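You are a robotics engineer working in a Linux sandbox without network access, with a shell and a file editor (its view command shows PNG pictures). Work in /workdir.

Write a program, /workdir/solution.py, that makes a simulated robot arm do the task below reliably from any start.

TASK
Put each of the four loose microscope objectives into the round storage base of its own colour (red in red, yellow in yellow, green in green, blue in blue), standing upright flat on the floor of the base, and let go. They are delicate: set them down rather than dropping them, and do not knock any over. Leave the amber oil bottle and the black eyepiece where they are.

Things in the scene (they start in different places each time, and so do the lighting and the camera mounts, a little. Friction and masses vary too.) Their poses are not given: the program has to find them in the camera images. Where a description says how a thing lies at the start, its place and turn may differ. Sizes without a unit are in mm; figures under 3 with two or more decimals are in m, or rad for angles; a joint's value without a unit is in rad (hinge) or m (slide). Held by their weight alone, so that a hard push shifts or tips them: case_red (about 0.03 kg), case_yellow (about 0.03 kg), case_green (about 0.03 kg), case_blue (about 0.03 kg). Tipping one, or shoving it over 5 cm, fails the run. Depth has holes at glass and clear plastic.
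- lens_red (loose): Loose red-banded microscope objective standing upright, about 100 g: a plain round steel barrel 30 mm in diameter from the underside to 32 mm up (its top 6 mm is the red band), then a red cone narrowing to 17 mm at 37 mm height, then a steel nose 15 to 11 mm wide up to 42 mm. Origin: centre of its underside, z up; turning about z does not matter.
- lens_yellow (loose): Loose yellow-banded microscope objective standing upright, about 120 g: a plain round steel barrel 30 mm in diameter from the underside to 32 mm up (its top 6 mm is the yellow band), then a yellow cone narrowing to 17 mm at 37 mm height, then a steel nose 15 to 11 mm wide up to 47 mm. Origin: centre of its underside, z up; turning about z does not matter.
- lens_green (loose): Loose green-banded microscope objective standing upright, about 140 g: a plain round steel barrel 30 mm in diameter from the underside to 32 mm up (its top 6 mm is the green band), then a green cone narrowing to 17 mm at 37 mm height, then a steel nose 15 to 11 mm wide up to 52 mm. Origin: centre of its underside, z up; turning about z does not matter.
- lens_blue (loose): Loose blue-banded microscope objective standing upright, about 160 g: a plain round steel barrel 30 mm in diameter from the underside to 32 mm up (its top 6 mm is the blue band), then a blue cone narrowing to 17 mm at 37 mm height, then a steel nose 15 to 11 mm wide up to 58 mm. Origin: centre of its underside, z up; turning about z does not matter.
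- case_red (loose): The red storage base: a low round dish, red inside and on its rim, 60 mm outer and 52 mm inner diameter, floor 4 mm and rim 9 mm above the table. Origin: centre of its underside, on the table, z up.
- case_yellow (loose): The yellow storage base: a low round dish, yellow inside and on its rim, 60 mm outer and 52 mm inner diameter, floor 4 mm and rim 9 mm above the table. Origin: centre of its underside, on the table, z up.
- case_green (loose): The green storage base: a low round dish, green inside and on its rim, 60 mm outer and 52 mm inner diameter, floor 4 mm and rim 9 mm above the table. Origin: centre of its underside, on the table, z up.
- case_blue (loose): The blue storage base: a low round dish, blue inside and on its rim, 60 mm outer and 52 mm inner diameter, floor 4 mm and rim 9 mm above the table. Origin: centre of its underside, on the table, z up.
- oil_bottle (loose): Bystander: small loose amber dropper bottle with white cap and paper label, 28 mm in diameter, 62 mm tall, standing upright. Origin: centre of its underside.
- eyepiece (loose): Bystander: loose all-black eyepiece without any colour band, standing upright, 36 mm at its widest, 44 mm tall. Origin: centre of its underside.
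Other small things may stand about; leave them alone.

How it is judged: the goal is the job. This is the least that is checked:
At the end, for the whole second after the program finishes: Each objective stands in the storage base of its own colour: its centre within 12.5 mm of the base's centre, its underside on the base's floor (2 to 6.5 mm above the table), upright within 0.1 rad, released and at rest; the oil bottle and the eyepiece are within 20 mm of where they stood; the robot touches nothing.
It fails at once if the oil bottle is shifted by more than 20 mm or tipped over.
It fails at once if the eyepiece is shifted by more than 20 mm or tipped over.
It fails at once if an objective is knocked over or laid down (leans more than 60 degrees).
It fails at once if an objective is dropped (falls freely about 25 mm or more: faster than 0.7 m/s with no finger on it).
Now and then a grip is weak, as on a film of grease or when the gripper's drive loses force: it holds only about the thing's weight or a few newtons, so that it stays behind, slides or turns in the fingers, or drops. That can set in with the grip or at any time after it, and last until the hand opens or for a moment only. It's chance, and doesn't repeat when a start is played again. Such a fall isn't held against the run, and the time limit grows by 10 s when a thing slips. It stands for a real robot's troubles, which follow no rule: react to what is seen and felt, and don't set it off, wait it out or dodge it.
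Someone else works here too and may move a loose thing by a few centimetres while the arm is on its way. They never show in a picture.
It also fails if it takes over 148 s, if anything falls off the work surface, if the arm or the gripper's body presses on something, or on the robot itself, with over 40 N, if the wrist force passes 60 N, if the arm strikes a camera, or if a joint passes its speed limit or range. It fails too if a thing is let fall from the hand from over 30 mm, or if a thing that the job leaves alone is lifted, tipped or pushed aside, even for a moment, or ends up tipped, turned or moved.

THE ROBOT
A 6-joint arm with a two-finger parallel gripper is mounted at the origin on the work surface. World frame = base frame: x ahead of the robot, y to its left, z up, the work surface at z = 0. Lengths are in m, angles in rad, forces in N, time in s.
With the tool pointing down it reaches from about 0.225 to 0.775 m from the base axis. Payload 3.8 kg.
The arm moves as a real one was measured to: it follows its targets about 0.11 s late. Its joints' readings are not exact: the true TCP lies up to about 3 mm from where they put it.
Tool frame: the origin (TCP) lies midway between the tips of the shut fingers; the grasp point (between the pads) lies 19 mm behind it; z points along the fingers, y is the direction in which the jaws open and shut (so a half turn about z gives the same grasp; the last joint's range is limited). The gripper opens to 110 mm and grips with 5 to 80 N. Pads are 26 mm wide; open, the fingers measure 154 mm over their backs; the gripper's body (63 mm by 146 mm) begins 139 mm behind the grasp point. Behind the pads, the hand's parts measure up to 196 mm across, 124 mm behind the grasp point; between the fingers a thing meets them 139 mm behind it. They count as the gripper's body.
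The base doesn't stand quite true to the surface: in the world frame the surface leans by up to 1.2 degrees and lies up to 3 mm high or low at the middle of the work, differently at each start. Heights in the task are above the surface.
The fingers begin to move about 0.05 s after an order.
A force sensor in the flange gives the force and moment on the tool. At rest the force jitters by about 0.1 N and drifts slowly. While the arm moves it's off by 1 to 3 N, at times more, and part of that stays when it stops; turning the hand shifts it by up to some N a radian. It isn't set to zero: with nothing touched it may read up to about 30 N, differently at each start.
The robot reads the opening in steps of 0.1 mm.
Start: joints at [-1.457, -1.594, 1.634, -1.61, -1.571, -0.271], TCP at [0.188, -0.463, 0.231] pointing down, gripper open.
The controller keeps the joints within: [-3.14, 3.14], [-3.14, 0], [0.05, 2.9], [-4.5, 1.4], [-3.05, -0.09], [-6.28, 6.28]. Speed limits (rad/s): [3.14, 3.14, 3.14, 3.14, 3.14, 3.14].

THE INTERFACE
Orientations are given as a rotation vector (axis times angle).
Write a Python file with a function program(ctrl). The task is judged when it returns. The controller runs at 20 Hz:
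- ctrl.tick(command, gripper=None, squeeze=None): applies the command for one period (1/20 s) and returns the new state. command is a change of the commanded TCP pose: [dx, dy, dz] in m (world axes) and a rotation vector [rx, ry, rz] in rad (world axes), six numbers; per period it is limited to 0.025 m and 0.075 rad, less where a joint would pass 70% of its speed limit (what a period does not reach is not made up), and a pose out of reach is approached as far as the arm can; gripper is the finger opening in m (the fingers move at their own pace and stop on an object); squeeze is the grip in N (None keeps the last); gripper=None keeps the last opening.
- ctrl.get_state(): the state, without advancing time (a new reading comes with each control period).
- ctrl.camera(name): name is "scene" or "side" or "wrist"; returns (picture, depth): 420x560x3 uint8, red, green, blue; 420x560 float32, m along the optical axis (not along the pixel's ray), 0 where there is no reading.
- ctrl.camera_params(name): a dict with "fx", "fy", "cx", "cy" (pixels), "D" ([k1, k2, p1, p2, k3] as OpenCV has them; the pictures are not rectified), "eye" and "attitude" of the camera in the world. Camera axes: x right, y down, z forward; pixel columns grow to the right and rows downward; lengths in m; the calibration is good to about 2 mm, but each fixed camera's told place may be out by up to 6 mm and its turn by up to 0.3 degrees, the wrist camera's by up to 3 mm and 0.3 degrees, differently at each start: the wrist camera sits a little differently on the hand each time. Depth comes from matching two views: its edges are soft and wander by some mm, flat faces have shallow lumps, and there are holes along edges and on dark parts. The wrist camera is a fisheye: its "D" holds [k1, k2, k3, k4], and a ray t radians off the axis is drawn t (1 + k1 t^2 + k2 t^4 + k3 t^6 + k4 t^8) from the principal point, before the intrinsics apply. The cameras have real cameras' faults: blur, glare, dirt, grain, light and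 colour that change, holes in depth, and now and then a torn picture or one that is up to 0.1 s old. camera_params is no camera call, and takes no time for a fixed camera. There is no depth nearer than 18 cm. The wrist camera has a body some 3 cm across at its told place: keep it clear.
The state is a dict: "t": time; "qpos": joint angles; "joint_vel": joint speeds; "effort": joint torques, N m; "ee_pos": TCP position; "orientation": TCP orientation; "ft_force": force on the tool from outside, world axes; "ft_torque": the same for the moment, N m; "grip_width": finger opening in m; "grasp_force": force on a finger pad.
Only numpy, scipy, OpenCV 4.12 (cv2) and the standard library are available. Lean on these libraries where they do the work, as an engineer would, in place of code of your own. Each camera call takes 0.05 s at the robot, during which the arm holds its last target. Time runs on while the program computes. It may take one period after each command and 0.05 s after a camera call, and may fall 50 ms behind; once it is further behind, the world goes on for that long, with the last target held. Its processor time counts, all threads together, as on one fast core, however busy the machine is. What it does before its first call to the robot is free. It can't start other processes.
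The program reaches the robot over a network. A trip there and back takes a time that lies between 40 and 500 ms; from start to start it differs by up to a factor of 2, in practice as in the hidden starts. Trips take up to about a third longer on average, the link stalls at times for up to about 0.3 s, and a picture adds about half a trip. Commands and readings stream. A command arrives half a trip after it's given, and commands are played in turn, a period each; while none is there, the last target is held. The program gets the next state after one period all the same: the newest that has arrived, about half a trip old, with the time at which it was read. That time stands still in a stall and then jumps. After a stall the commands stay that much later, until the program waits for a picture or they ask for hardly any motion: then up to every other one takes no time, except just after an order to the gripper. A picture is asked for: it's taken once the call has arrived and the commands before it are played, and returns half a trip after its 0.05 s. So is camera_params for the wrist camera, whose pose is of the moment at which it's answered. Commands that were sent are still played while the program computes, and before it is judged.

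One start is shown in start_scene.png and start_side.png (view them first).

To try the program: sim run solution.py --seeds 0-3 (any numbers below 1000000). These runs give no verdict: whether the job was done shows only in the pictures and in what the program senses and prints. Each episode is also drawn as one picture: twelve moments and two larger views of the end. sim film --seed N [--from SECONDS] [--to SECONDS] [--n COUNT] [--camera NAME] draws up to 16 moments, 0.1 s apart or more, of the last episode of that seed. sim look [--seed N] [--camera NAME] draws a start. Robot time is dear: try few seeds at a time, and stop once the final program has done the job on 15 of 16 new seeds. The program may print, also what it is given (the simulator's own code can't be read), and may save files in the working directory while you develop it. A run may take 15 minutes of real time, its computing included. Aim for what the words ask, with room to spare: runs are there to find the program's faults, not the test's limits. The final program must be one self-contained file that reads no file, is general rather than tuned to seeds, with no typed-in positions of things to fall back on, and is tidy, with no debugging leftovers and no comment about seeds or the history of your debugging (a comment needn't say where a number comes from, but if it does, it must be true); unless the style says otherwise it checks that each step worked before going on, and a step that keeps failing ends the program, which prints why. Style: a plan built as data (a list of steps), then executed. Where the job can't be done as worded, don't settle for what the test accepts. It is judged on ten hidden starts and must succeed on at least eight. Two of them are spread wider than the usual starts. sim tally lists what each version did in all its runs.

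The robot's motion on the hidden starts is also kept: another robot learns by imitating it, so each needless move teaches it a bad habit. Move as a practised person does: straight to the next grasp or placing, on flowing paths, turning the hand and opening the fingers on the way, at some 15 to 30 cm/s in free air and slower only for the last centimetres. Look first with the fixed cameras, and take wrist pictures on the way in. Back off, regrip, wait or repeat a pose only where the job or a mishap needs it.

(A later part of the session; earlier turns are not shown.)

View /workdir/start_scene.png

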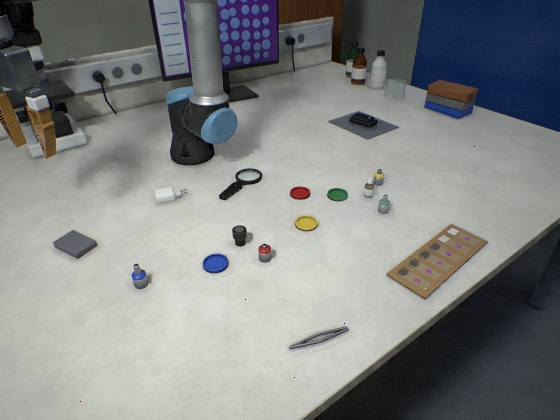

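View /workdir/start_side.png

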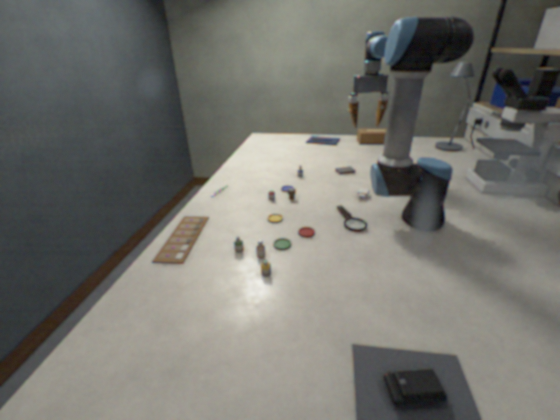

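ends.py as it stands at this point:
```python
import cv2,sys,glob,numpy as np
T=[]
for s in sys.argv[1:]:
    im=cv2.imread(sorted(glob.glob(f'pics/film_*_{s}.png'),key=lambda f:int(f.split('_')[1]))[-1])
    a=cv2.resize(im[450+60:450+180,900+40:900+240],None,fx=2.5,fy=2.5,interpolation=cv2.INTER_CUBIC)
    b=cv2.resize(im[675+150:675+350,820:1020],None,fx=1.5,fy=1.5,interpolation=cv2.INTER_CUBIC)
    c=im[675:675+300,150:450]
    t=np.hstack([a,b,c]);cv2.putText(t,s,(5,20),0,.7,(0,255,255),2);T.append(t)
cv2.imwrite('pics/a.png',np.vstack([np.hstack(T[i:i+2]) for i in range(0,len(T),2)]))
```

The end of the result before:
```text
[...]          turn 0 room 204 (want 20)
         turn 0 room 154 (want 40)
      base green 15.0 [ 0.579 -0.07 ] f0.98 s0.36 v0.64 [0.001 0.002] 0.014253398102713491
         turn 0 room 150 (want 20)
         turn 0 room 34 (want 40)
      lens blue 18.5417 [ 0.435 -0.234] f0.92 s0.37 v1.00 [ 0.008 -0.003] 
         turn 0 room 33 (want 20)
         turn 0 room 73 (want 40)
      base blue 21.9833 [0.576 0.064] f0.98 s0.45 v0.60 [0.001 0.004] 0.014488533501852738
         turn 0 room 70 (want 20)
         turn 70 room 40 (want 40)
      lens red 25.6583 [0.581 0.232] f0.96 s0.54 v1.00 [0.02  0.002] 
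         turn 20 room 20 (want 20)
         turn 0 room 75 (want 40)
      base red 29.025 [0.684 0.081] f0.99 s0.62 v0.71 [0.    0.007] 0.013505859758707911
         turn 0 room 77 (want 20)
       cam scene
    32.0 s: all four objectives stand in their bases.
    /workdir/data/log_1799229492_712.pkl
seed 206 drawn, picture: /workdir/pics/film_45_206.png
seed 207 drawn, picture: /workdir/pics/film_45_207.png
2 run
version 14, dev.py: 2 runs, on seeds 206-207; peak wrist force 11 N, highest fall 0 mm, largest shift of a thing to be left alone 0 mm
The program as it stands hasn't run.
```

```bash
cd /workdir; for r in 300-303 304-307 308-311 312-315; do sim run solution.py --seeds $r | grep -v -e drawn -e printed: | sed 's/(forces smoothed.*limit)//'; sim tally | tail -1; done; python3 ends.py $(seq 300 307); cp pics/a.png pics/b.png; python3 ends.py $(seq 308 315)
```

View /workdir/pics/b.png

View /workdir/pics/a.png

```text
seed 300: ran (31.73 s, 0.46 s of it while the program computed)
  peaks : {'wrist_N': 8.11, 'joint_speed': 0.25}; upsets: ['lens_red was moved 15 mm at 2.1 s']
    30.3 s: all four objectives stand in their bases.
seed 301: ran (29.85 s, 0.42 s of it while the program computed)
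  peaks : {'wrist_N': 9.56, 'joint_speed': 0.27}; upsets: ['lens_red was moved 23 mm at 2.1 s']
    28.5 s: all four objectives stand in their bases.
seed 302: ran (33.38 s, 0.47 s of it while the program computed)
  peaks : {'wrist_N': 7.68, 'joint_speed': 0.34}; upsets: ['lens_red was moved 35 mm at 2.8 s']
    31.9 s: all four objectives stand in their bases.
seed 303: ran (32.78 s, 0.53 s of it while the program computed)
  peaks : {'wrist_N': 7.25, 'joint_speed': 0.23}
    31.4 s: all four objectives stand in their bases.
4 run
version 15, solution.py as it stands: 4 runs, on seeds 300-303; peak wrist force 10 N, highest fall 0 mm, largest shift of a thing to be left alone 6 mm
seed 304: ran (32.92 s, 0.48 s of it while the program computed)
  peaks : {'wrist_N': 6.28, 'joint_speed': 0.26}
    18.1 s: place green failed: the objective slipped out of the fingers
    31.5 s: all four objectives stand in their bases.
seed 305: ran (38.35 s, 0.47 s of it while the program computed)
  peaks : {'wrist_N': 10.49, 'joint_speed': 0.24}; upsets: ['lens_red was moved 32 mm at 3.8 s']
    36.9 s: all four objectives stand in their bases.
seed 306: ran (33.27 s, 0.4 s of it while the program computed)
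  peaks : {'wrist_N': 7.76, 'joint_speed': 0.41}; upsets: ['lens_red was moved 31 mm at 5.3 s']
    31.8 s: all four objectives stand in their bases.
seed 307: ran (40.12 s, 0.72 s of it while the program computed)
  peaks : {'wrist_N': 26.91, 'joint_speed': 0.39}
    32.0 s: inspect failed: not seen in its base: red
    38.7 s: all four objectives stand in their bases.
4 run
version 15, solution.py as it stands: 8 runs, on seeds 300-307; peak wrist force 27 N, highest fall 0 mm, largest shift of a thing to be left alone 6 mm
seed 308: ran (34.75 s, 0.24 s of it while the program computed)
  peaks : {'wrist_N': 9.2, 'joint_speed': 0.29}; upsets: ['lens_red was moved 21 mm at 4.1 s']
    19.7 s: place blue failed: the objective slipped out of the fingers
    33.4 s: all four objectives stand in their bases.
seed 309: ran (35.04 s, 0.28 s of it while the program computed)
  peaks : {'wrist_N': 9.93, 'joint_speed': 0.21}
    4.6 s: place green failed: the objective slipped out of the fingers
    33.5 s: all four objectives stand in their bases.
seed 310: ran (35.68 s, 0.55 s of it while the program computed)
  peaks : {'wrist_N': 10.76, 'joint_speed': 0.22}
    26.4 s: place red failed: the objective slipped out of the fingers
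    34.2 s: all four objectives stand in their bases.
seed 311: ran (34.18 s, 0.34 s of it while the program computed)
  peaks : {'wrist_N': 8.38, 'joint_speed': 0.36}
    32.7 s: all four objectives stand in their bases.
4 run
version 15, solution.py as it stands: 12 runs, on seeds 300-311; peak wrist force 27 N, highest fall 0 mm, largest shift of a thing to be left alone 6 mm
seed 312: ran (33.21 s, 0.33 s of it while the program computed)
  peaks : {'wrist_N': 9.18, 'joint_speed': 0.46}; upsets: ['lens_red was moved 31 mm at 6.5 s']
    31.7 s: all four objectives stand in their bases.
seed 313: ran (38.17 s, 0.49 s of it while the program computed)
  peaks : {'wrist_N': 9.96, 'joint_speed': 0.32}; upsets: ['lens_red was moved 16 mm at 8.2 s']
    4.8 s: place yellow failed: the objective slipped out of the fingers
    36.7 s: all four objectives stand in their bases.
seed 314: ran (31.79 s, 0.49 s of it while the program computed)
  peaks : {'wrist_N': 6.4, 'joint_speed': 0.46}; upsets: ['lens_red was moved 18 mm at 9.3 s']
    30.4 s: all four objectives stand in their bases.
seed 315: ran (35.41 s, 0.36 s of it while the program computed)
  peaks : {'wrist_N': 11.08, 'joint_speed': 0.27}
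    34.0 s: all four objectives stand in their bases.
4 run
version 15, solution.py as it stands: 16 runs, on seeds 300-315; peak wrist force 27 N, highest fall 0 mm, largest shift of a thing to be left alone 6 mm
```

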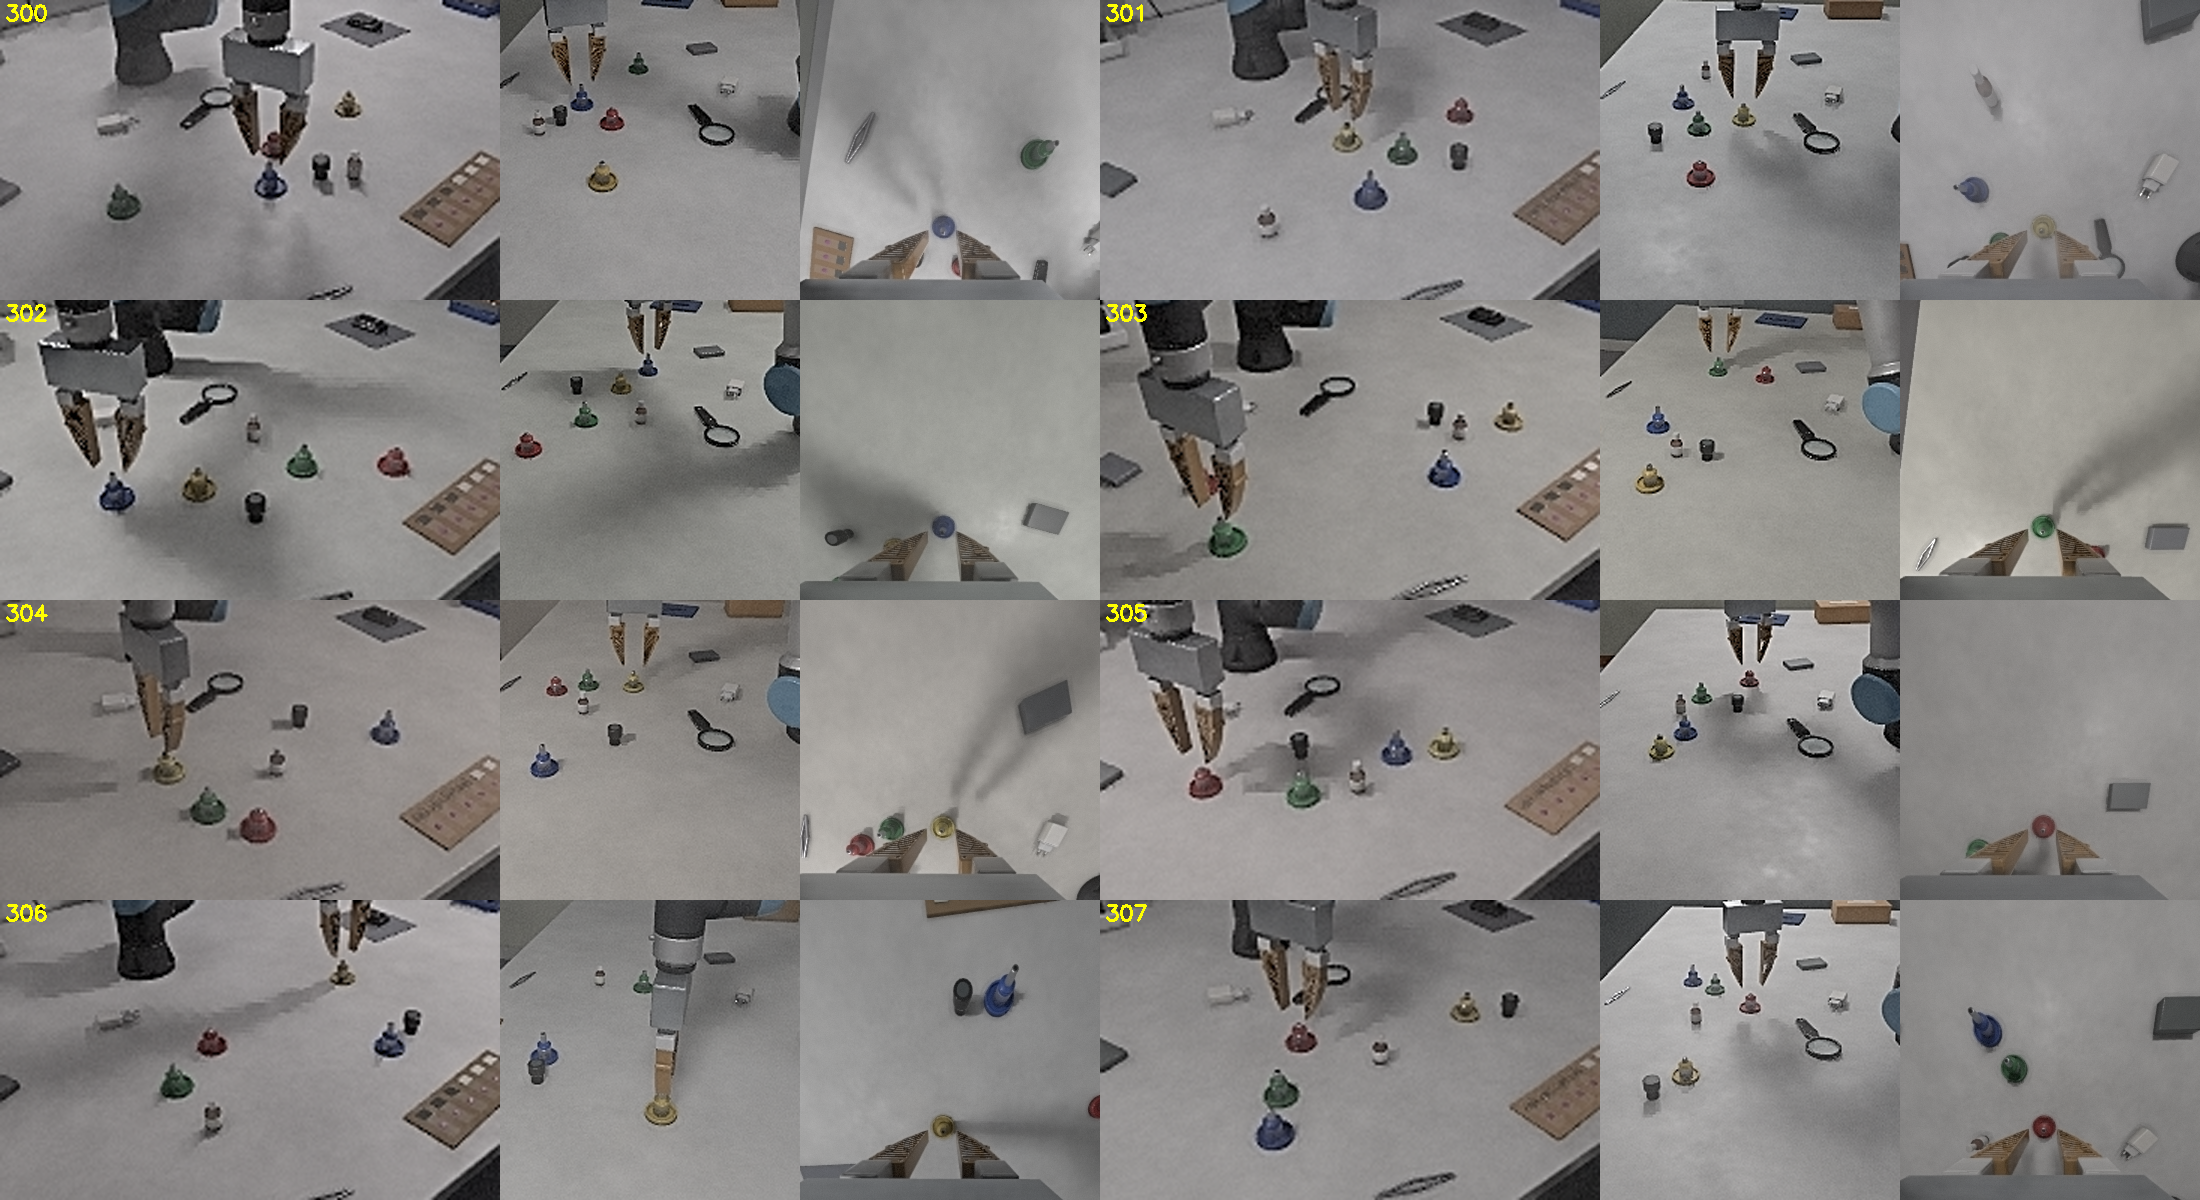

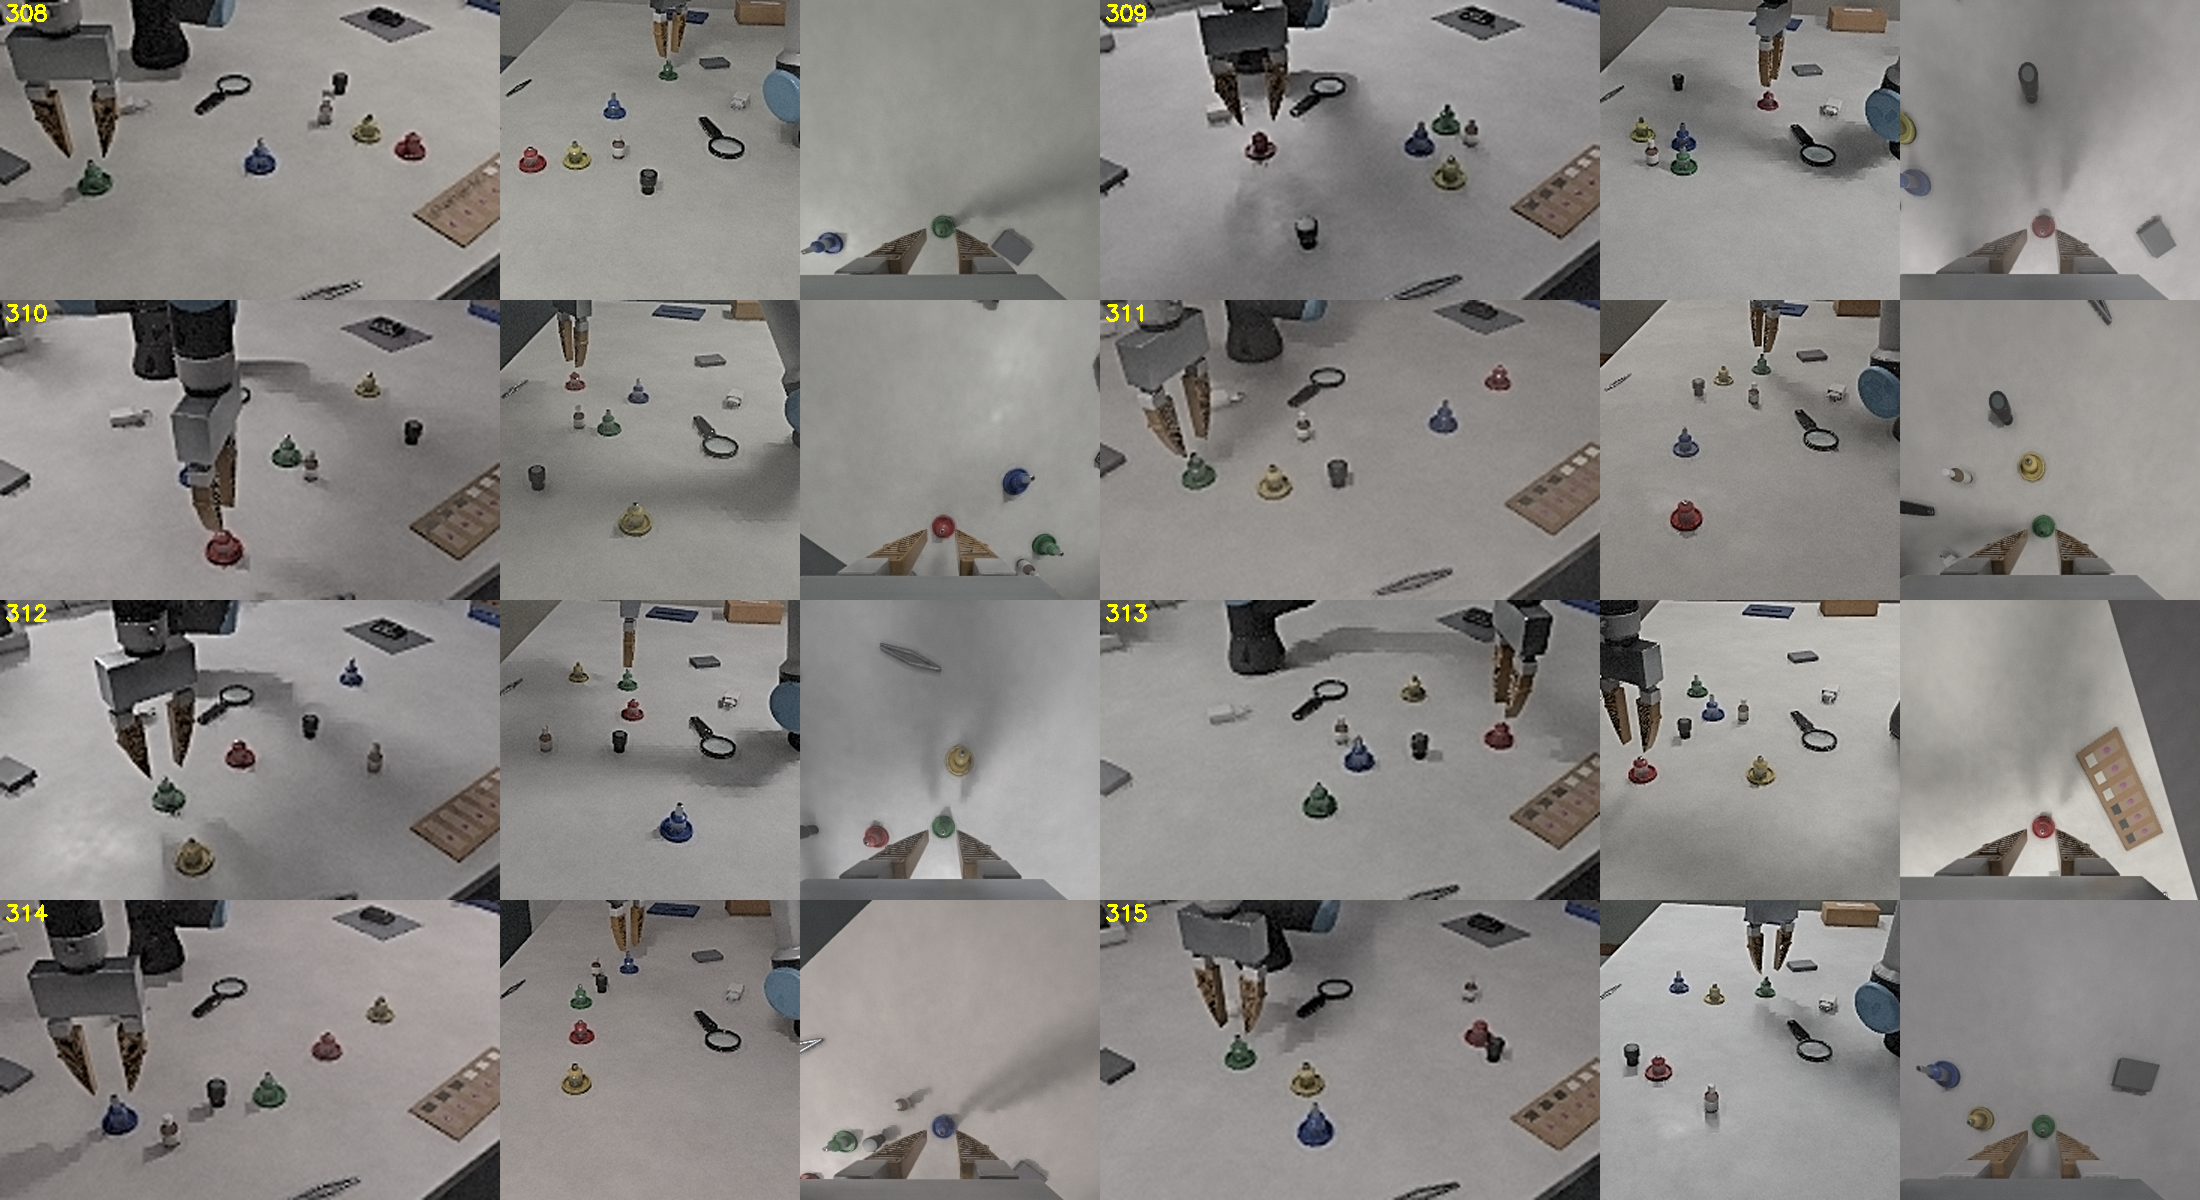

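```bash
cd /workdir; cat > diff.sh <<'E'
for s in "$@"; do for c in scene side; do f=$(sim film --seed $s --n 2 --camera $c | sed 's/picture: //'); cp $f data/se_${s}_$c.png; done; done
python3 - "$@" <<'P'
import cv2,numpy as np,sys
T=[]
for s in sys.argv[1:]:
    r=[]
    for c,sl,f in(('scene',np.s_[160:330,110:430],1.7),('side',np.s_[160:330,210:420],1.7)):
        im=cv2.imread(f'data/se_{s}_{c}.png',0);a,b=im[:,:600][sl],im[:,600:][sl]
        r.append(cv2.resize(np.clip(np.dstack([a,a,b])*1.3,0,255).astype(np.uint8),None,fx=f,fy=f,interpolation=2))
    t=np.hstack(r);cv2.putText(t,str(s),(5,20),0,.7,(0,255,255),2);T.append(t)
cv2.imwrite('pics/d0.png',np.vstack([np.hstack(T[i:i+2]) for i in range(0,len(T),2)]))
P
E
sh diff.sh $(seq 300 315); cp $(ls pics/film_*_307.png) pics/b.png
```

View /workdir/pics/d0.png

View /workdir/pics/b.png

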